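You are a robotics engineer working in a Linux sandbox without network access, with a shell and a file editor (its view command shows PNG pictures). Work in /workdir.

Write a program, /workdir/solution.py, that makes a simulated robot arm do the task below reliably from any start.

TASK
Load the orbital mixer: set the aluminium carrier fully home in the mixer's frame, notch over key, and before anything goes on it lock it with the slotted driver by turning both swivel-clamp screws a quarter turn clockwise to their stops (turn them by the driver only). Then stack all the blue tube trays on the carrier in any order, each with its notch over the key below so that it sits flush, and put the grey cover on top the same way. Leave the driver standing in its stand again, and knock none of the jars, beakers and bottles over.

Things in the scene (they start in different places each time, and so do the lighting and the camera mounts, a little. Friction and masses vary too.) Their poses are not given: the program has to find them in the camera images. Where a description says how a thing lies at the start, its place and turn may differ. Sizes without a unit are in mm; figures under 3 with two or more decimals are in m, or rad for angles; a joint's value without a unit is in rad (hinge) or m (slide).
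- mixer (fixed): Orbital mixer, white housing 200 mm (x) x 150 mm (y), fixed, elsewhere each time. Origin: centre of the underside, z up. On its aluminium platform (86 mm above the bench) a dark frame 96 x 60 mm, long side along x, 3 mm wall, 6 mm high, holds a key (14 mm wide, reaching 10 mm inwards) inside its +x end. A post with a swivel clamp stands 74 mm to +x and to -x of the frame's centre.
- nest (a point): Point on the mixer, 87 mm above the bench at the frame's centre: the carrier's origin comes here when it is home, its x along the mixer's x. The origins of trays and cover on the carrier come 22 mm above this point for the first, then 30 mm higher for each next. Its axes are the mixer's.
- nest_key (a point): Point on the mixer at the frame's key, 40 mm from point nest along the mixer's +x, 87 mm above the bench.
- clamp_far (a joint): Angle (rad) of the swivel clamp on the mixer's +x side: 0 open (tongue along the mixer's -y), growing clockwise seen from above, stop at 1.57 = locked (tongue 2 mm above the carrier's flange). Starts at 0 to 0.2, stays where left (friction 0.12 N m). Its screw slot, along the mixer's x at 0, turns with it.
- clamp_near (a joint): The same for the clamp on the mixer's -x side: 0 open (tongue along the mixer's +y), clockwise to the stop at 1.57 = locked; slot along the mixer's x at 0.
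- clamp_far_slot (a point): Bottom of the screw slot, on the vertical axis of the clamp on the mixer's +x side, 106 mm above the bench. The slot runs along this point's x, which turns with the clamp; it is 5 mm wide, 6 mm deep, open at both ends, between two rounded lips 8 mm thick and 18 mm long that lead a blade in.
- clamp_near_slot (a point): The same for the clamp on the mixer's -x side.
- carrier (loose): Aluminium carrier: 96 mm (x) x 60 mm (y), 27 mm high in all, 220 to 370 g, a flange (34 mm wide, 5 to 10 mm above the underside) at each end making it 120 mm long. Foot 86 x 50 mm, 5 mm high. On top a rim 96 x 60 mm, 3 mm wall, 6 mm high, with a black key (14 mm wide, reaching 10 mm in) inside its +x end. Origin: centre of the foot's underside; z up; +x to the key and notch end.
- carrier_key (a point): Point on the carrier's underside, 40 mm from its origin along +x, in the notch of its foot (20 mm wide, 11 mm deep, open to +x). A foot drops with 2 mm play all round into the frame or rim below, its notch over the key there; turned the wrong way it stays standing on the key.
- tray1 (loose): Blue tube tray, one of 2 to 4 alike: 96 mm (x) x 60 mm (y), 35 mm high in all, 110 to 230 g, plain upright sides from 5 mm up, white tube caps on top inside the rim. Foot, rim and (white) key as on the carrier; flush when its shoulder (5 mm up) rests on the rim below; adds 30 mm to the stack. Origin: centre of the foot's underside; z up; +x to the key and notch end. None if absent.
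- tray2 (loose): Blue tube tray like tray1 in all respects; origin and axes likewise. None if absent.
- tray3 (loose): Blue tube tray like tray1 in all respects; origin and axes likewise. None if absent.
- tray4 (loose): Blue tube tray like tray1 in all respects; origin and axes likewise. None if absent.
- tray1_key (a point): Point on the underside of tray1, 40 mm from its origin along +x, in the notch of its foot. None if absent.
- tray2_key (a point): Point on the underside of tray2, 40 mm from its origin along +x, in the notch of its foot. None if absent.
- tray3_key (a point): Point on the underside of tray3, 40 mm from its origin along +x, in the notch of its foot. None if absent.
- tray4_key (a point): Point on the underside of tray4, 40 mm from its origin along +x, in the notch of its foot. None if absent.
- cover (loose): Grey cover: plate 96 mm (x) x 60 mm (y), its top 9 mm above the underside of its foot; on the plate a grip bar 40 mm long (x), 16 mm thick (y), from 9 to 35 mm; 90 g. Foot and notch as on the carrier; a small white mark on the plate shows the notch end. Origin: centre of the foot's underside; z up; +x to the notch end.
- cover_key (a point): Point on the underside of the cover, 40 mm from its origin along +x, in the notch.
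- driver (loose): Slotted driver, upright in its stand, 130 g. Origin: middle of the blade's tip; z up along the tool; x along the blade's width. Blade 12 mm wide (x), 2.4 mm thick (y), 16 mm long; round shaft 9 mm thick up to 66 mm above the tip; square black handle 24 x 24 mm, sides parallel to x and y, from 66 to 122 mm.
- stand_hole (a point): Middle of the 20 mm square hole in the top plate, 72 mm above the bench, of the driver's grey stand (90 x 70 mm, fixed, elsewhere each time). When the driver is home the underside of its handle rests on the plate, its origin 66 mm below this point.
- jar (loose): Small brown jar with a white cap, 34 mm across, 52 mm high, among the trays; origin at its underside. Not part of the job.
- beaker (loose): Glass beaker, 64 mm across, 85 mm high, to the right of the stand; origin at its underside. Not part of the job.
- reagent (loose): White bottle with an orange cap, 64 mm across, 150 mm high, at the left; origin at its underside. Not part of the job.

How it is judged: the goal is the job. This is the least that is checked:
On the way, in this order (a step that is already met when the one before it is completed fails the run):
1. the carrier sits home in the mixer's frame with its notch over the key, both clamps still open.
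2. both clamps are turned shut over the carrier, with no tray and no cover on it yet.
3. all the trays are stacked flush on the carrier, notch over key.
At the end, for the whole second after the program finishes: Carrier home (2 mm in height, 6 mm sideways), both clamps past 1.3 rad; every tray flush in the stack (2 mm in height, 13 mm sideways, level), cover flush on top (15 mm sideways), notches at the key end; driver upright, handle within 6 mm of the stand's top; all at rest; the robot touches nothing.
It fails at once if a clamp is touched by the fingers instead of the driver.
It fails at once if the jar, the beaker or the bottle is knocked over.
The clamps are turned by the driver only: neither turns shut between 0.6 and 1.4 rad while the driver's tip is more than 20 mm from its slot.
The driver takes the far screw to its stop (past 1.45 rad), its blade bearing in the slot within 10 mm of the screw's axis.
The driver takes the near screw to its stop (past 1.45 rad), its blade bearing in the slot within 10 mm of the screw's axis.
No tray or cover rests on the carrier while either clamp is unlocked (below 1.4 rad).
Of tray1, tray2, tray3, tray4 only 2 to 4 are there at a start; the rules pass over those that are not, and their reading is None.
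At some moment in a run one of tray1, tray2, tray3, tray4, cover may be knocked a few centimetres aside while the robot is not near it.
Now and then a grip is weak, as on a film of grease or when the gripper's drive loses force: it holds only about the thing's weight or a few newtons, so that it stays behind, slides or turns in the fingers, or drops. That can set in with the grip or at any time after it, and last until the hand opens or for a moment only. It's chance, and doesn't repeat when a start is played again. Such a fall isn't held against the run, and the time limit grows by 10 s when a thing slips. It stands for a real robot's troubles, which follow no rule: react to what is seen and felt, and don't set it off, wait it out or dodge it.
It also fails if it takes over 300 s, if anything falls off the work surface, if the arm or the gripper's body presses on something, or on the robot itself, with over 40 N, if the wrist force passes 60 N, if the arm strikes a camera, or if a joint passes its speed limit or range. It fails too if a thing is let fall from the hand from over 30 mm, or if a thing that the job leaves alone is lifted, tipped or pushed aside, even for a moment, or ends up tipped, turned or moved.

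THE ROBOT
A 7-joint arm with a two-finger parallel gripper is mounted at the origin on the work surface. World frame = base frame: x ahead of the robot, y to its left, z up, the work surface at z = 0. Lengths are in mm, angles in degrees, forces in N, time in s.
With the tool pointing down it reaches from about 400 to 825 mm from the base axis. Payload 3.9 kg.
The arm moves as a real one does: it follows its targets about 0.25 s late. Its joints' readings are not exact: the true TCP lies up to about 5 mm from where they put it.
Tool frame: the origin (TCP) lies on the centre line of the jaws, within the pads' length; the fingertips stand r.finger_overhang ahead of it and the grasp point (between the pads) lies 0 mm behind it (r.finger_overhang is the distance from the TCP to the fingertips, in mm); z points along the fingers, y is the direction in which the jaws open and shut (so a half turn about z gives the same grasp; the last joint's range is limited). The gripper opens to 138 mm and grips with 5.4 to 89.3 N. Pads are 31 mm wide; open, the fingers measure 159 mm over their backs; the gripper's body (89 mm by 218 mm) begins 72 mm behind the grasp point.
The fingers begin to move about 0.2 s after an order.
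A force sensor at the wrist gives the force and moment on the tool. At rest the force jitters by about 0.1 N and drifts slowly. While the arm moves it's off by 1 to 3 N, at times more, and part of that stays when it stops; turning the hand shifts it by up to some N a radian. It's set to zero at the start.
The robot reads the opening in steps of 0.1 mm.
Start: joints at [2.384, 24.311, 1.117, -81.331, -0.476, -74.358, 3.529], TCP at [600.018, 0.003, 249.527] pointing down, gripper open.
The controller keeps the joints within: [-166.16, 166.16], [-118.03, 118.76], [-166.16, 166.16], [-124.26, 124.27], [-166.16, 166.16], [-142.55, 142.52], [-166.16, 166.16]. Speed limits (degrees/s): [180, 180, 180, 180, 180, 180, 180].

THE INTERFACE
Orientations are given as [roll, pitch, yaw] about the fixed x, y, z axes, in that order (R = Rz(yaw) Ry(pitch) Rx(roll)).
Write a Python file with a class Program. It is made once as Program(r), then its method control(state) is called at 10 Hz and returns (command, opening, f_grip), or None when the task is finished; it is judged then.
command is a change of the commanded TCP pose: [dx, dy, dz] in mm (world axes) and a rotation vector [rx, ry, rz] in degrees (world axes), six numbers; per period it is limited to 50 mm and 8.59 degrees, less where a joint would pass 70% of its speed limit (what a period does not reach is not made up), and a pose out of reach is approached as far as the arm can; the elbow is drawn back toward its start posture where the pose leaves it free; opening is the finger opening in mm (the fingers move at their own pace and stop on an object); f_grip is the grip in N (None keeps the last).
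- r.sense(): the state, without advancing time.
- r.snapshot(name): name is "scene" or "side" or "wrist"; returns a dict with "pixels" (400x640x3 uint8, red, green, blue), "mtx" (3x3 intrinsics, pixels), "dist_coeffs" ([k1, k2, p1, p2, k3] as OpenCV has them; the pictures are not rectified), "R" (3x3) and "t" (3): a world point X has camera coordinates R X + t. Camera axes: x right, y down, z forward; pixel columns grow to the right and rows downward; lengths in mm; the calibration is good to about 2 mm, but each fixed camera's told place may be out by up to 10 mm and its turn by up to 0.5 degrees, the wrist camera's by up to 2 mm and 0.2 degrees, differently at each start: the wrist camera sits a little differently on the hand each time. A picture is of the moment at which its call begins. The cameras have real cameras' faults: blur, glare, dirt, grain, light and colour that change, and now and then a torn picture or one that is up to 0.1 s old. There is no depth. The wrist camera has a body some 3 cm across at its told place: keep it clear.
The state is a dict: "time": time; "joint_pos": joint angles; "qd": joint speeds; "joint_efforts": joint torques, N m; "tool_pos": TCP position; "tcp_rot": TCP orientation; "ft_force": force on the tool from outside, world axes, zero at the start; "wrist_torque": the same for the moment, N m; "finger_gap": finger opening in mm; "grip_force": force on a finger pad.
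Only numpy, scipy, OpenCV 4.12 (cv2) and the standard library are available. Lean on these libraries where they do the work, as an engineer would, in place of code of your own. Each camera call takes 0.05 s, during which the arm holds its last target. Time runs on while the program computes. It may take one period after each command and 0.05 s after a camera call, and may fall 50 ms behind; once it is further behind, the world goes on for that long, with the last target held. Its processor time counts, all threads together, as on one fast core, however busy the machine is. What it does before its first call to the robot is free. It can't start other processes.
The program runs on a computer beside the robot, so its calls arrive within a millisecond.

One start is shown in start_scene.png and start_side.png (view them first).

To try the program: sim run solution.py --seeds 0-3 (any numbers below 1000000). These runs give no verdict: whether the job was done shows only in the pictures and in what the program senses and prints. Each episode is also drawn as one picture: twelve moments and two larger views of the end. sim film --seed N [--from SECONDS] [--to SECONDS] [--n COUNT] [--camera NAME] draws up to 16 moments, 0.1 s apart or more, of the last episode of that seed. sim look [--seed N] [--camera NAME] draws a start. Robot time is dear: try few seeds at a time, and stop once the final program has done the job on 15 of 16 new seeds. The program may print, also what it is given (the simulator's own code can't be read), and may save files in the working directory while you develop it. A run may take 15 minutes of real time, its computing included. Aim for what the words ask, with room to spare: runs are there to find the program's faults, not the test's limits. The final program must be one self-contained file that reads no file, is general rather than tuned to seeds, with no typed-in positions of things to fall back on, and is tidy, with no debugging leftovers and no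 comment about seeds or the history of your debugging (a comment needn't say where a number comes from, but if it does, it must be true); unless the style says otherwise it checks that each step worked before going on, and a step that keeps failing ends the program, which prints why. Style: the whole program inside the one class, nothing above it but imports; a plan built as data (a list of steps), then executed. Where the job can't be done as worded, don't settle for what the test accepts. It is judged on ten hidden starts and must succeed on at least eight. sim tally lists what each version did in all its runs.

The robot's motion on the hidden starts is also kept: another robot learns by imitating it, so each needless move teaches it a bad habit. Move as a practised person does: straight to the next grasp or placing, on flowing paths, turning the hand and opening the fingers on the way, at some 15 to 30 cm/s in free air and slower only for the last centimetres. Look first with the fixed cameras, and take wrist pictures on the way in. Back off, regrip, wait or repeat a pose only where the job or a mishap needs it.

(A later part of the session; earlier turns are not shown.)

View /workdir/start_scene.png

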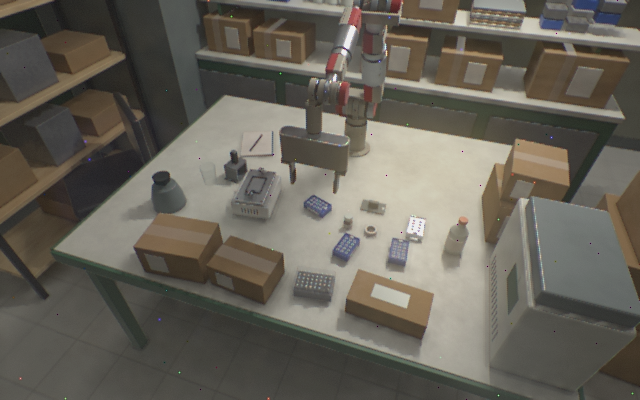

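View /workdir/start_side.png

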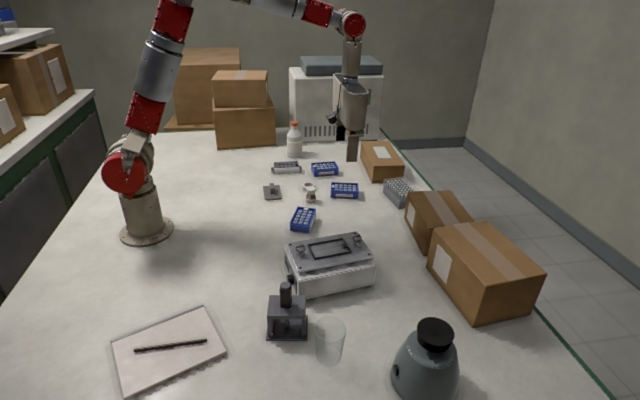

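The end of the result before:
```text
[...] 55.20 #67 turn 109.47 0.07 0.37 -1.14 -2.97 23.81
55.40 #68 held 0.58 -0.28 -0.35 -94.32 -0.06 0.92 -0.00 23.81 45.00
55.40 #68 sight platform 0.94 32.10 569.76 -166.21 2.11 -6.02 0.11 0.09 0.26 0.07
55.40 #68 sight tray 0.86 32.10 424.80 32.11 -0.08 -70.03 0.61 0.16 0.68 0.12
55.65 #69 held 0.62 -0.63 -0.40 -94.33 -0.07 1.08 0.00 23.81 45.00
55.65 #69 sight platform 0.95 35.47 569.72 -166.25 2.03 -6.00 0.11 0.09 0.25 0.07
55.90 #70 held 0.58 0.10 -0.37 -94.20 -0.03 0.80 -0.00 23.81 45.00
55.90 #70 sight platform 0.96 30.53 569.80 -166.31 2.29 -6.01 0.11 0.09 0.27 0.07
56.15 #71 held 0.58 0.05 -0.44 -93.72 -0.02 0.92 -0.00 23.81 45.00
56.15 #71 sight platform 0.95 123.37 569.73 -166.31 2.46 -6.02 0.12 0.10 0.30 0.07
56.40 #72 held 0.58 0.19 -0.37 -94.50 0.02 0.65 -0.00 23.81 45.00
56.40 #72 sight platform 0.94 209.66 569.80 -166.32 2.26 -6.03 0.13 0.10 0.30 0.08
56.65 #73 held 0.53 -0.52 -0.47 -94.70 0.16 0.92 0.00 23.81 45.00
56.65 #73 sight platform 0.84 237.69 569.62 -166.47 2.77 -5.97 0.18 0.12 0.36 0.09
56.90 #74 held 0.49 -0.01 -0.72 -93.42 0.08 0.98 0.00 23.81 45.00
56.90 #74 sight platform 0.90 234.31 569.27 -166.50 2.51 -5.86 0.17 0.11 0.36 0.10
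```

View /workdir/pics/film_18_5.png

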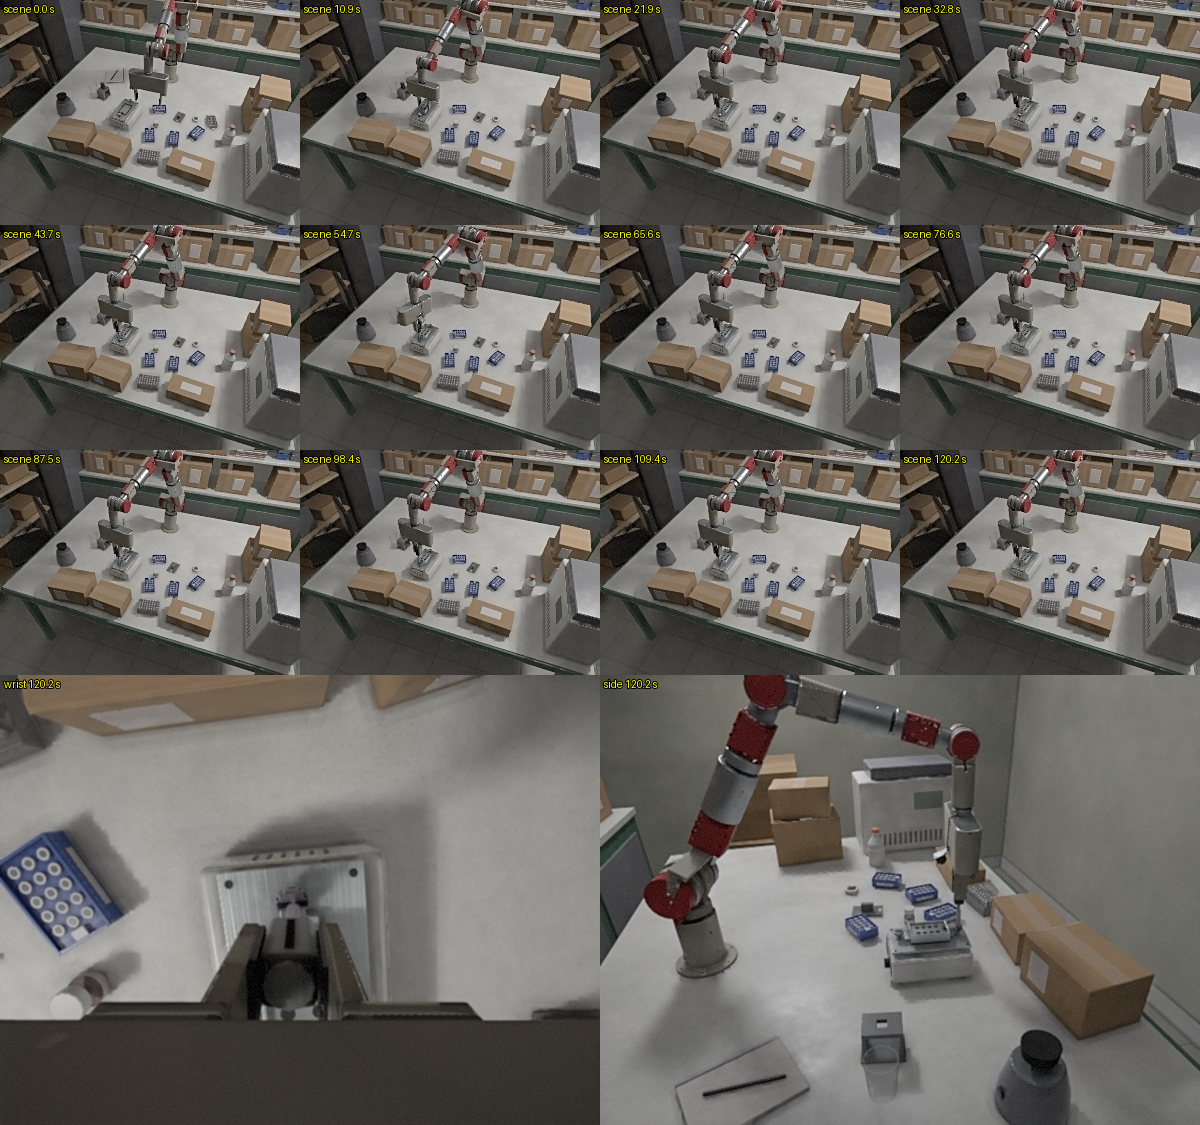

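```bash
cd /workdir; cat > dev/pic.py <<'E'
import sys,pickle,numpy as np,cv2
def load(i):
    d=pickle.load(open(f'data/r{i}.pkl','rb'))
    return d
def pix(c):
    p=c['pixels']; return p if p.ndim==3 else cv2.imdecode(p,1)
if __name__=='__main__':
    x0,y0,w,h=(int(a) for a in sys.argv[1].split(',')); cols=int(sys.argv[2]); ims=[]; D={}
    for a in sys.argv[3:]:
        r,k=a.split(':'); d=D.setdefault(r,None) or load(r); D[r]=d; n,st,c=d['shots'][int(k)]
        im=pix(c)[y0:y0+h,x0:x0+w]; im=(255*(im/max(np.percentile(im,99.8),1)).clip(0,1)**.8).astype(np.uint8); s=1900/cols/w
        im=cv2.resize(im,None,fx=s,fy=s,interpolation=cv2.INTER_CUBIC); cv2.putText(im,a+' %.1f'%st['time'],(5,18),0,.6,(255,0,0),2); ims.append(im)
    while len(ims)%cols: ims.append(ims[0]*0)
    cv2.imwrite('pics/z.png',np.vstack([np.hstack(ims[cols*k:cols*k+cols]) for k in range(len(ims)//cols)])[...,::-1])
E
python3 dev/pic.py 220,110,210,220 4 0:{16,17,25,34,44,45,50,56,57,67,68,70}
cat > dev/lg.py <<'E'
import sys,pickle,numpy as np
np.set_printoptions(precision=1,suppress=True,linewidth=200)
d=pickle.load(open(f'data/r{sys.argv[1]}.pkl','rb')); t0,t1=(float(a) for a in sys.argv[2:4])
for st,tg,op,cpu,h in d['log']:
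    if t0<=st['time']<=t1: print('%.2f'%st['time'],tg[:5],st['tool_pos'],st['tcp_rot'],'F',st['ft_force'],'M',(st['wrist_torque']*100).round(),'gap %.0f %.1f %.0f'%(op,st['finger_gap'],st['grip_force']),int(cpu*1e3),h)
E
python3 dev/lg.py 0 4.4 7.3; python3 dev/lg.py 0 10.2 12.4;  python3 dev/lg.py 0 19.3 24.5
```

View /workdir/pics/z.png

```text
4.40 [429.8 384.5 211.   15.2   0. ] [460.2 321.2 238.7] [-179.7   -0.5   12.3] F [ 0.4  0.5 -0.1] M [4. 7. 1.] gap 74 74.0 0 0 None
4.50 [424.  396.9 202.1  15.9   0. ] [450.3 341.7 232.8] [-179.8   -0.6   13.3] F [-0.3  0.  -0.3] M [-3.  3.  1.] gap 74 74.0 0 31 None
4.65 [422.6 399.7 198.1  16.    0. ] [434.5 370.9 222.2] [-179.7   -0.4   14.9] F [-1.3  2.6 -0.7] M [20. 19.  1.] gap 74 74.0 0 0 None
4.75 [422.1 400.6 192.3  15.9   0. ] [429.5 382.  214.6] [-179.9   -0.3   15.4] F [-0.1  0.5 -0.2] M [-1.  3.  1.] gap 74 74.0 0 0 None
4.85 [421.9 400.9 182.7  15.9   0. ] [425.8 391.2 207.4] [-179.9   -0.1   15.7] F [-1.4  0.9 -0.9] M [4. 6. 0.] gap 74 74.0 0 0 None
4.95 [421.9 400.9 169.2  15.9   0. ] [424.  398.  201.8] [-179.8   -0.2   16. ] F [-0.7  0.2 -0.2] M [-1.  4.  2.] gap 74 74.0 0 0 None
5.05 [421.9 400.9 151.8  15.9   0. ] [422.7 401.6 194.6] [-179.8   -0.2   16.2] F [-0.9  0.8 -0.2] M [5. 7. 0.] gap 74 74.0 0 0 None
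5.15 [421.9 400.9 130.6  15.9   0. ] [423.  401.2 184.6] [-179.9   -0.1   16. ] F [0.6 0.2 0.8] M [-2.  3.  3.] gap 74 74.0 0 0 None
5.25 [421.9 400.9 107.5  15.9   0. ] [423.2 401.  171.5] [180.   -0.1  16. ] F [-0.1  0.   0.4] M [ 1.  2. -1.] gap 74 74.0 0 0 None
5.35 [421.9 400.9  84.7  15.9   0. ] [423.3 401.2 155.2] [180.   -0.1  16. ] F [ 0.   0.5 -0.4] M [-2.  2.  2.] gap 74 74.0 0 0 None
5.45 [421.9 400.9  65.1  15.9   0. ] [423.2 401.5 135.9] [180.   -0.1  16. ] F [-0.  -0.1 -1.2] M [-1.  1. -0.] gap 74 74.0 0 0 None
5.55 [421.9 400.9  49.5  15.9   0. ] [423.1 401.7 114.6] [-180.   -0.   16.] F [ 0.7 -0.3 -1.1] M [-0. -0.  1.] gap 74 74.0 0 0 None
5.65 [421.9 400.9  37.6  15.9   0. ] [422.8 401.8  93.4] [-180.    -0.    15.9] F [-0.9 -0.3 -1.1] M [-1.  2.  0.] gap 74 74.0 0 0 None
5.75 [421.9 400.9  29.6  15.9   0. ] [422.5 401.7  74. ] [-180.     0.    15.9] F [ 0.1  0.5 -0.6] M [-1.  0.  1.] gap 74 74.0 0 0 None
5.85 [421.9 400.9  25.5  15.9   0. ] [422.4 401.6  57.6] [-180.     0.    15.9] F [ 0.6 -0.7  0.4] M [0. 1. 0.] gap 74 74.0 0 0 None
5.95 [421.9 400.9  24.9  15.9   0. ] [422.4 401.3  44.7] [180.    0.   15.9] F [-0.5 -0.4 -0.5] M [3. 1. 1.] gap 74 74.0 0 0 None
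6.05 [421.9 400.9  24.9  15.9   0. ] [422.5 400.9  35.6] [179.9  -0.   15.9] F [ 0.5 -0.6 -1. ] M [-0. -1. -0.] gap 74 74.0 0 0 None
6.15 [421.9 400.9  24.9  15.9   0. ] [422.5 400.8  30.2] [179.9  -0.   16. ] F [-0.2 -0.3 -0.6] M [-2.  2.  0.] gap 74 74.0 0 0 None
6.25 [421.9 400.9  24.9  15.9   0. ] [422.3 401.   27.4] [180.  -0.  16.] F [-0.  -0.3 -0.8] M [-1.  2.  0.] gap 0 74.0 0 1 None
6.35 [421.9 400.9  24.9  15.9   0. ] [422.2 401.1  26.2] [180.   -0.   15.9] F [ 0.1 -0.5 -0.5] M [-1.  3.  0.] gap 0 74.0 0 0 None
6.45 [421.9 400.9  24.9  15.9   0. ] [422.1 401.   25.5] [180.   -0.   15.9] F [-0.1 -0.2 -0.5] M [ 2.  3. -1.] gap 0 74.0 0 0 None
6.55 [421.9 400.9  24.9  15.9   0. ] [421.8 401.1  25.2] [180.  -0.  16.] F [ 0.3 -1.3  1.5] M [-3. -3.  2.] gap 0 59.8 45 0 None
6.65 [421.9 400.9  30.7  15.9   0. ] [421.8 401.   25.1] [-180.    -0.    15.9] F [0.4 0.1 1.4] M [21. -4. -1.] gap 0 59.8 45 10 carrier
6.80 [421.9 400.9  41.1  15.9   0. ] [421.7 400.9  25.1] [-180.    -0.    15.9] F [0.7 0.8 3. ] M [ 38. -11.   1.] gap 0 59.8 45 0 carrier
6.90 [421.9 400.9  65.7  15.9   0. ] [421.4 400.6  25.1] [-180.    -0.    15.9] F [1.2 1.2 2. ] M [ 40. -23.   0.] gap 0 59.8 45 17 carrier
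7.05 [421.9 400.9  83.7  15.9   0. ] [416.9 395.8  27. ] [179.5   0.9  15.9] F [-0.4 -0.6 -5.9] M [-2.  3.  1.] gap 0 59.8 45 0 carrier
7.15 [422.7 397.8 110.7  15.8   0. ] [416.3 394.7  38.3] [179.3   1.2  15.9] F [-2.2 -1.4 -4.9] M [-14.  12.   2.] gap 0 59.8 45 24 carrier
7.30 [424.9 389.6 128.2  15.5   0. ] [422.3 400.7  64.7] [180.    0.1  15.9] F [ 1.   0.9 -3. ] M [ 17. -15.   3.] gap 0 59.8 45 0 carrier
10.30 [ 570.3 -167.1  125.3   -6.3   -0. ] [ 568.7 -165.7  151.5] [-179.9    0.2   -6.1] F [-0.1 -0.2 -4.4] M [-2.  1. -2.] gap 0 59.8 45 0 carrier
10.40 [ 570.3 -167.1  123.7   -6.4   -0. ] [ 572.2 -166.7  147.2] [-179.9   -0.1   -6. ] F [-0.2 -0.1 -2.5] M [-1. -1.  0.] gap 0 59.8 45 23 carrier
10.55 [ 570.3 -167.   123.7   -6.4   -0. ] [ 573.1 -166.9  134.7] [-180.    -0.3   -6.1] F [-0.   0.  -4.2] M [-1.  1. -1.] gap 0 59.8 45 0 carrier
10.65 [ 570.3 -167.   122.    -6.3   -0. ] [ 569.8 -166.2  129.1] [-179.9    0.2   -6.2] F [-0.9  0.4 -4.5] M [ 3. 12. -0.] gap 0 59.8 45 0 carrier
10.75 [ 570.3 -167.   120.4   -6.3   -0. ] [ 571.2 -166.9  126.4] [-180.    -0.1   -6.3] F [ 0.3 -0.1 -3.5] M [-1. -1. -0.] gap 0 59.8 45 0 carrier
10.85 [ 570.3 -167.   118.8   -6.3   -0. ] [ 572.1 -167.4  124.6] [180.   -0.3  -6.3] F [ 0.3 -0.1 -3.3] M [-0.  0. -2.] gap 0 59.8 45 0 carrier
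10.95 [ 570.3 -167.   117.2   -6.3   -0. ] [ 571.6 -167.3  122.9] [180.   -0.2  -6.3] F [ 0.2  0.1 -3.3] M [ 3.  2. -1.] gap 0 59.8 45 0 carrier
11.05 [ 570.3 -167.   115.6   -6.3   -0. ] [ 571.1 -167.2  121.1] [180.   -0.1  -6.3] F [ 0.5 -0.1 -3.2] M [ 0. -0. -0.] gap 0 59.8 45 0 carrier
11.15 [ 570.3 -167.   114.    -6.3   -0. ] [ 570.8 -167.1  119.5] [180.   -0.1  -6.3] F [ 0.3 -0.1 -3.9] M [-1.  0. -1.] gap 0 59.8 45 0 carrier
11.25 [ 570.3 -167.   112.4   -6.3   -0. ] [ 570.6 -167.1  117.8] [180.   -0.1  -6.3] F [ 0.3 -0.1 -3.4] M [-0. -0. -0.] gap 0 59.8 45 0 carrier
11.35 [ 570.3 -167.   110.8   -6.3   -0. ] [ 570.5 -167.1  116.2] [180.   -0.   -6.3] F [ 0.5 -0.1 -3.7] M [ 0. -3. -2.] gap 0 59.8 45 0 carrier
11.45 [ 570.3 -167.   109.2   -6.3   -0. ] [ 570.4 -167.1  114.6] [180.   -0.   -6.3] F [ 0.   0.1 -3.4] M [-1. -3. -1.] gap 0 59.8 45 0 carrier
11.55 [ 570.3 -167.   108.6   -6.3   -0. ] [ 570.4 -167.   112.9] [180.   -0.   -6.3] F [ 0.3 -0.2 -3.5] M [ 0.  0. -1.] gap 0 59.8 45 0 carrier
11.65 [ 570.3 -167.   112.5   -6.3   -0. ] [ 570.5 -167.1  112.3] [180.   -0.   -6.3] F [0.5 0.2 1. ] M [ 3.  7. -2.] gap 0 59.8 45 0 carrier
11.75 [ 570.3 -167.   112.5   -6.3   -0. ] [ 570.5 -167.1  112.2] [180.    0.   -6.3] F [-0.1  0.2  6.9] M [12.  1. -2.] gap 74 59.8 45 11 None
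11.90 [ 570.3 -167.   112.5   -6.3   -0. ] [ 570.5 -167.1  112.2] [180.    0.1  -6.3] F [-0.2  0.2  9.3] M [19.  3. -2.] gap 74 59.8 45 0 None
12.00 [ 570.3 -167.   112.5   -6.3   -0. ] [ 570.5 -167.1  112.2] [180.    0.1  -6.3] F [-0.9  0.5 10.3] M [26. 13. -2.] gap 74 59.8 45 0 None
12.10 [ 570.3 -167.   118.3   -6.3   -0. ] [ 571.2 -166.8  110.3] [180.   -0.1  -6.3] F [ 0.4  0.1 -1.7] M [-1. -2.  0.] gap 74 70.9 0 12 None
12.25 [ 570.3 -167.   127.2   -6.3   -0. ] [ 570.3 -166.7  110.5] [-180.     0.1   -6.3] F [0.3 0.1 0.1] M [-1.  3. -1.] gap 74 73.7 0 0 None
12.35 [ 570.3 -167.   140.7   -6.3   -0. ] [ 569.5 -166.7  110.1] [-180.     0.3   -6.3] F [ 0.7 -0.1 -2.1] M [-3. -6. -1.] gap 74 73.8 0 9 None
19.30 [ 641.6 -174.1  214.   -11.9   -0. ] [ 639.  -175.3  219.1] [180.    0.2 -11.9] F [ 0.3 -0.2 -1.6] M [-1.  1. -1.] gap 0 23.8 45 13 driver
19.45 [ 641.6 -174.1  212.4  -11.9   -0. ] [ 642.5 -174.2  216.7] [-180.    -0.1  -11.8] F [ 0.8 -0.3 -1.2] M [-2. -6. -1.] gap 0 23.8 45 1 driver
19.55 [ 641.6 -174.1  210.7  -11.8   -0. ] [ 643.2 -173.5  216. ] [-180.    -0.2  -11.8] F [ 0.9  0.  -1.6] M [ 5. -3. -0.] gap 0 23.8 45 1 driver
19.65 [ 641.6 -174.1  209.   -11.8   -0. ] [ 643.6 -174.2  215.5] [179.9  -0.2 -11.8] F [ 0.4  0.2 -1.6] M [ 2. -0. -2.] gap 0 23.8 45 1 driver
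19.75 [ 641.6 -174.1  207.4  -11.8   -0. ] [ 644.  -175.   214.9] [179.9  -0.3 -11.9] F [ 0.7 -0.2 -0.9] M [ 1.  1. -2.] gap 0 23.8 45 1 driver
19.85 [ 641.6 -174.1  205.8  -11.8   -0. ] [ 643.2 -174.8  212.8] [180.   -0.2 -11.9] F [ 0.2  0.1 -1.6] M [ 0.  2. -1.] gap 0 23.8 45 0 driver
19.95 [ 641.6 -174.1  204.2  -11.8   -0. ] [ 642.6 -174.5  210.5] [180.   -0.1 -11.9] F [ 0.5 -0.5 -1.7] M [-1. -0. -2.] gap 0 23.8 45 0 driver
20.05 [ 641.6 -174.1  202.6  -11.8   -0. ] [ 642.2 -174.3  208.5] [180.   -0.1 -11.8] F [-0.  -0.2 -1.5] M [ 0.  1. -2.] gap 0 23.8 45 0 driver
20.15 [ 641.6 -174.1  201.   -11.8   -0. ] [ 641.9 -174.2  206.7] [180.   -0.  -11.8] F [ 0.2 -0.  -1.5] M [ 4. -1. -1.] gap 0 23.8 45 0 driver
20.25 [ 641.6 -174.1  199.4  -11.8   -0. ] [ 641.8 -174.1  205. ] [180.   -0.  -11.8] F [ 0.3 -0.2 -1.4] M [-1.  0. -1.] gap 0 23.8 45 0 driver
20.35 [ 641.6 -174.1  204.9  -11.8   -0. ] [ 641.8 -174.2  204.7] [180.   -0.1 -11.8] F [ 0.4 -0.1  4.6] M [11.  4.  0.] gap 0 23.8 45 0 driver
20.45 [ 641.6 -174.1  206.1  -11.8   -0. ] [ 641.8 -174.1  204.6] [180.   -0.1 -11.8] F [0.2 0.3 8.6] M [13.  2. -2.] gap 0 23.8 45 8 driver
20.60 [ 641.6 -174.1  207.2  -11.8   -0. ] [ 641.7 -174.1  204.6] [180.   -0.1 -11.8] F [0.4 0.1 8.3] M [10. -5. -1.] gap 0 23.8 45 0 driver
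20.70 [ 641.6 -174.1  207.4  -11.8   -0. ] [ 641.7 -174.1  204.6] [180.   -0.1 -11.8] F [ 0.6 -0.   8.1] M [ 9. -5. -1.] gap 0 23.8 45 0 driver
20.80 [ 641.6 -173.7  207.4  -11.8   -0. ] [ 641.7 -174.1  204.6] [180.   -0.1 -11.8] F [ 0.5 -0.   8.1] M [ 7. -6. -1.] gap 0 23.8 45 0 driver
20.90 [ 641.6 -172.8  207.4  -11.8   -0. ] [ 641.6 -174.1  204.6] [180.   -0.1 -11.8] F [ 1.4 -0.4  7.3] M [ -3. -34.  -1.] gap 0 23.8 45 0 driver
21.00 [ 641.6 -172.5  207.4  -11.8   -0. ] [ 641.5 -174.   204.6] [179.9  -0.1 -11.8] F [ 1.8 -0.7  7. ] M [-11. -48.   1.] gap 0 23.8 45 0 driver
21.10 [ 641.6 -172.5  207.4  -11.8   -0. ] [ 641.5 -173.9  204.6] [179.9  -0.1 -11.8] F [ 2.  -1.   6.8] M [-24. -52.  -1.] gap 0 23.8 45 0 driver
21.20 [ 641.6 -172.5  207.4  -11.8   -0. ] [ 641.4 -173.9  204.6] [179.9  -0.1 -11.8] F [ 2.1 -1.4  6.5] M [-23. -45.  -1.] gap 0 23.8 45 0 driver
21.30 [ 641.6 -172.5  207.4  -11.8   -0. ] [ 641.4 -173.9  204.6] [179.9  -0.1 -11.8] F [ 2.3 -1.   6.6] M [-19. -54.  -3.] gap 0 23.8 45 0 driver
21.40 [ 641.6 -172.5  207.4  -11.8   -0. ] [ 641.3 -173.8  204.6] [179.9  -0.1 -11.8] F [ 2.1 -0.9  6.7] M [-20. -49.  -1.] gap 0 23.8 45 0 driver
21.50 [ 641.6 -172.5  207.4  -11.8   -0. ] [ 641.2 -173.8  204.6] [179.9  -0.1 -11.9] F [ 2.1 -0.9  6.7] M [-21. -49.  -2.] gap 0 23.8 45 0 driver
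21.60 [ 641.6 -172.5  207.4  -11.8   -0. ] [ 641.2 -173.8  204.6] [179.9  -0.1 -11.9] F [ 1.9 -0.9  6.7] M [-18. -47.  -2.] gap 0 23.8 45 0 driver
21.70 [ 641.6 -172.5  207.4  -11.8   -0. ] [ 641.1 -173.7  204.6] [179.9  -0.1 -11.9] F [ 2.  -1.   6.2] M [-20. -47.  -3.] gap 0 23.8 45 0 driver
21.80 [ 641.6 -172.5  207.4  -11.8   -0. ] [ 641.1 -173.7  204.6] [179.9  -0.1 -11.9] F [ 2.5 -0.9  6.2] M [-21. -50.  -0.] gap 0 23.8 45 0 driver
21.90 [ 641.6 -172.5  207.4  -11.8   -0. ] [ 641.  -173.7  204.6] [179.9  -0.1 -11.9] F [ 2.3 -1.   5.9] M [-18. -49.  -3.] gap 0 23.8 45 0 driver
22.00 [ 641.6 -172.5  207.4  -11.8   -0. ] [ 640.8 -173.6  204.6] [179.9  -0.  -11.9] F [ 2.3 -1.1  6. ] M [-19. -51.  -3.] gap 0 23.8 45 0 driver
22.10 [ 641.6 -172.5  207.4  -11.8   -0. ] [ 640.  -173.3  204.7] [180.    0.1 -11.9] F [ 1.9 -0.9  3.2] M [-19. -31.  -3.] gap 0 23.8 45 0 driver
22.20 [ 641.6 -172.5  207.4  -11.8   -0. ] [ 638.7 -172.5  204.8] [-179.9    0.5  -11.9] F [ 0.6 -0.2 -1.5] M [-3. -2. -0.] gap 0 23.8 45 0 driver
22.30 [ 641.6 -172.5  207.4  -11.8   -0. ] [ 639.2 -172.4  206.1] [-179.9    0.4  -11.9] F [ 0.4  0.  -1.6] M [-10.   1.  -1.] gap 0 23.8 45 0 driver
22.40 [ 641.6 -172.5  207.4  -11.8   -0. ] [ 640.4 -172.7  207.4] [-179.9    0.3  -11.9] F [ 0.3 -0.2 -1.4] M [-4. -1. -2.] gap 0 23.8 45 0 driver
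22.50 [ 641.6 -172.5  205.8  -11.8   -0. ] [ 640.9 -172.9  208.2] [-179.9    0.2  -11.9] F [ 0.  -0.3 -1.5] M [-2.  0. -1.] gap 0 23.8 45 0 driver
22.60 [ 641.6 -172.5  204.2  -11.8   -0. ] [ 641.3 -172.7  208.7] [-179.9    0.2  -11.9] F [ 0.1 -0.2 -1.3] M [-2.  1. -1.] gap 0 23.8 45 0 driver
22.70 [ 641.6 -172.5  202.6  -11.8   -0. ] [ 641.5 -172.2  208.8] [-179.9    0.2  -11.9] F [ 0.1 -0.5 -1.4] M [-17.   2.   1.] gap 0 23.8 45 0 driver
22.80 [ 641.6 -172.5  201.   -11.8   -0. ] [ 641.5 -172.3  208.8] [-179.9    0.2  -11.9] F [-0.  -0.2 -1.3] M [-8.  4. -1.] gap 0 23.8 45 0 driver
22.90 [ 641.6 -172.5  199.4  -11.8   -0. ] [ 642.4 -172.7  208.7] [-179.9   -0.   -11.9] F [ 0.1 -0.2 -1.7] M [-3. -0. -0.] gap 0 23.8 45 0 driver
23.00 [ 641.6 -172.5  197.8  -11.8   -0. ] [ 643.7 -172.9  208.7] [-179.9   -0.2  -11.9] F [ 0.3 -0.3 -2. ] M [-6.  1. -1.] gap 0 23.8 45 0 driver
23.10 [ 641.6 -172.5  197.2  -11.8   -0. ] [ 644.7 -172.9  208.7] [-180.    -0.4  -11.9] F [ 0.5 -0.7 -0.6] M [-20.   3.  -1.] gap 0 23.8 45 0 driver
23.20 [ 641.6 -172.5  197.2  -11.8   -0. ] [ 644.1 -173.3  205.9] [180.   -0.3 -11.9] F [-0.1 -1.2 -1.3] M [-32.   3.  -4.] gap 0 23.8 45 0 driver
23.30 [ 641.6 -172.5  204.9  -11.8   -0. ] [ 643.6 -173.1  204.7] [180.   -0.3 -11.8] F [-0.8 -1.3  4.6] M [-40.   8.  -1.] gap 0 23.8 45 0 driver
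23.40 [ 641.6 -172.5  206.1  -11.8   -0. ] [ 643.6 -173.   204.6] [179.9  -0.3 -11.8] F [-0.2 -1.3  8.3] M [-33.  11.  -1.] gap 0 23.8 45 10 driver
23.55 [ 641.6 -172.5  207.2  -11.8   -0. ] [ 643.5 -173.   204.6] [179.9  -0.3 -11.8] F [ 0.4 -1.4  7.3] M [-43. -21.  -1.] gap 0 23.8 45 0 driver
23.65 [ 641.6 -172.5  207.4  -11.8   -0. ] [ 642.9 -172.8  204.6] [179.9  -0.2 -11.8] F [ 1.7 -2.   6.3] M [-49. -51.  -2.] gap 0 23.8 45 0 driver
23.75 [ 641.4 -173.1  207.4  -11.8   -0. ] [ 641.7 -172.6  204.7] [179.9   0.1 -11.8] F [ 1.5 -2.3  4.6] M [-52. -40.  -0.] gap 0 23.8 45 0 driver
23.85 [ 641.  -174.8  207.4  -11.8   -0. ] [ 640.5 -172.3  204.7] [179.9   0.3 -11.8] F [ 1.  -2.3  1. ] M [-61. -19.  -2.] gap 0 23.8 45 0 driver
23.95 [ 640.9 -175.5  207.4  -11.8   -0. ] [ 639.6 -172.1  204.9] [179.9   0.5 -11.8] F [-0.1 -2.4 -1.8] M [-68.   1.   2.] gap 0 23.8 45 0 driver
24.05 [ 640.9 -175.5  207.4  -11.8   -0. ] [ 639.6 -172.1  205.6] [179.9   0.6 -11.7] F [-0.4 -2.4 -2. ] M [-66.  19.  -2.] gap 0 23.8 45 0 driver
24.15 [ 640.9 -175.5  207.4  -11.8   -0. ] [ 640.3 -172.3  206.5] [179.9   0.5 -11.6] F [-0.6 -2.7 -2. ] M [-64.  19.  -0.] gap 0 23.8 45 0 driver
24.25 [ 640.9 -175.5  207.4  -11.8   -0. ] [ 640.8 -172.5  207.1] [-180.     0.4  -11.7] F [-0.2 -1.8 -1.7] M [-58.  15.  -1.] gap 0 23.8 45 0 driver
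24.35 [ 640.9 -175.5  207.4  -11.8   -0. ] [ 641.  -172.7  207.4] [-179.9    0.4  -11.7] F [-0.5 -2.  -1.6] M [-56.  16.   1.] gap 0 23.8 45 0 driver
24.45 [ 640.9 -175.5  207.4  -11.8   -0. ] [ 641.1 -172.7  207.7] [-179.8    0.3  -11.8] F [-0.2 -1.8 -2. ] M [-56.  14.  -2.] gap 0 23.8 45 0 driver
```

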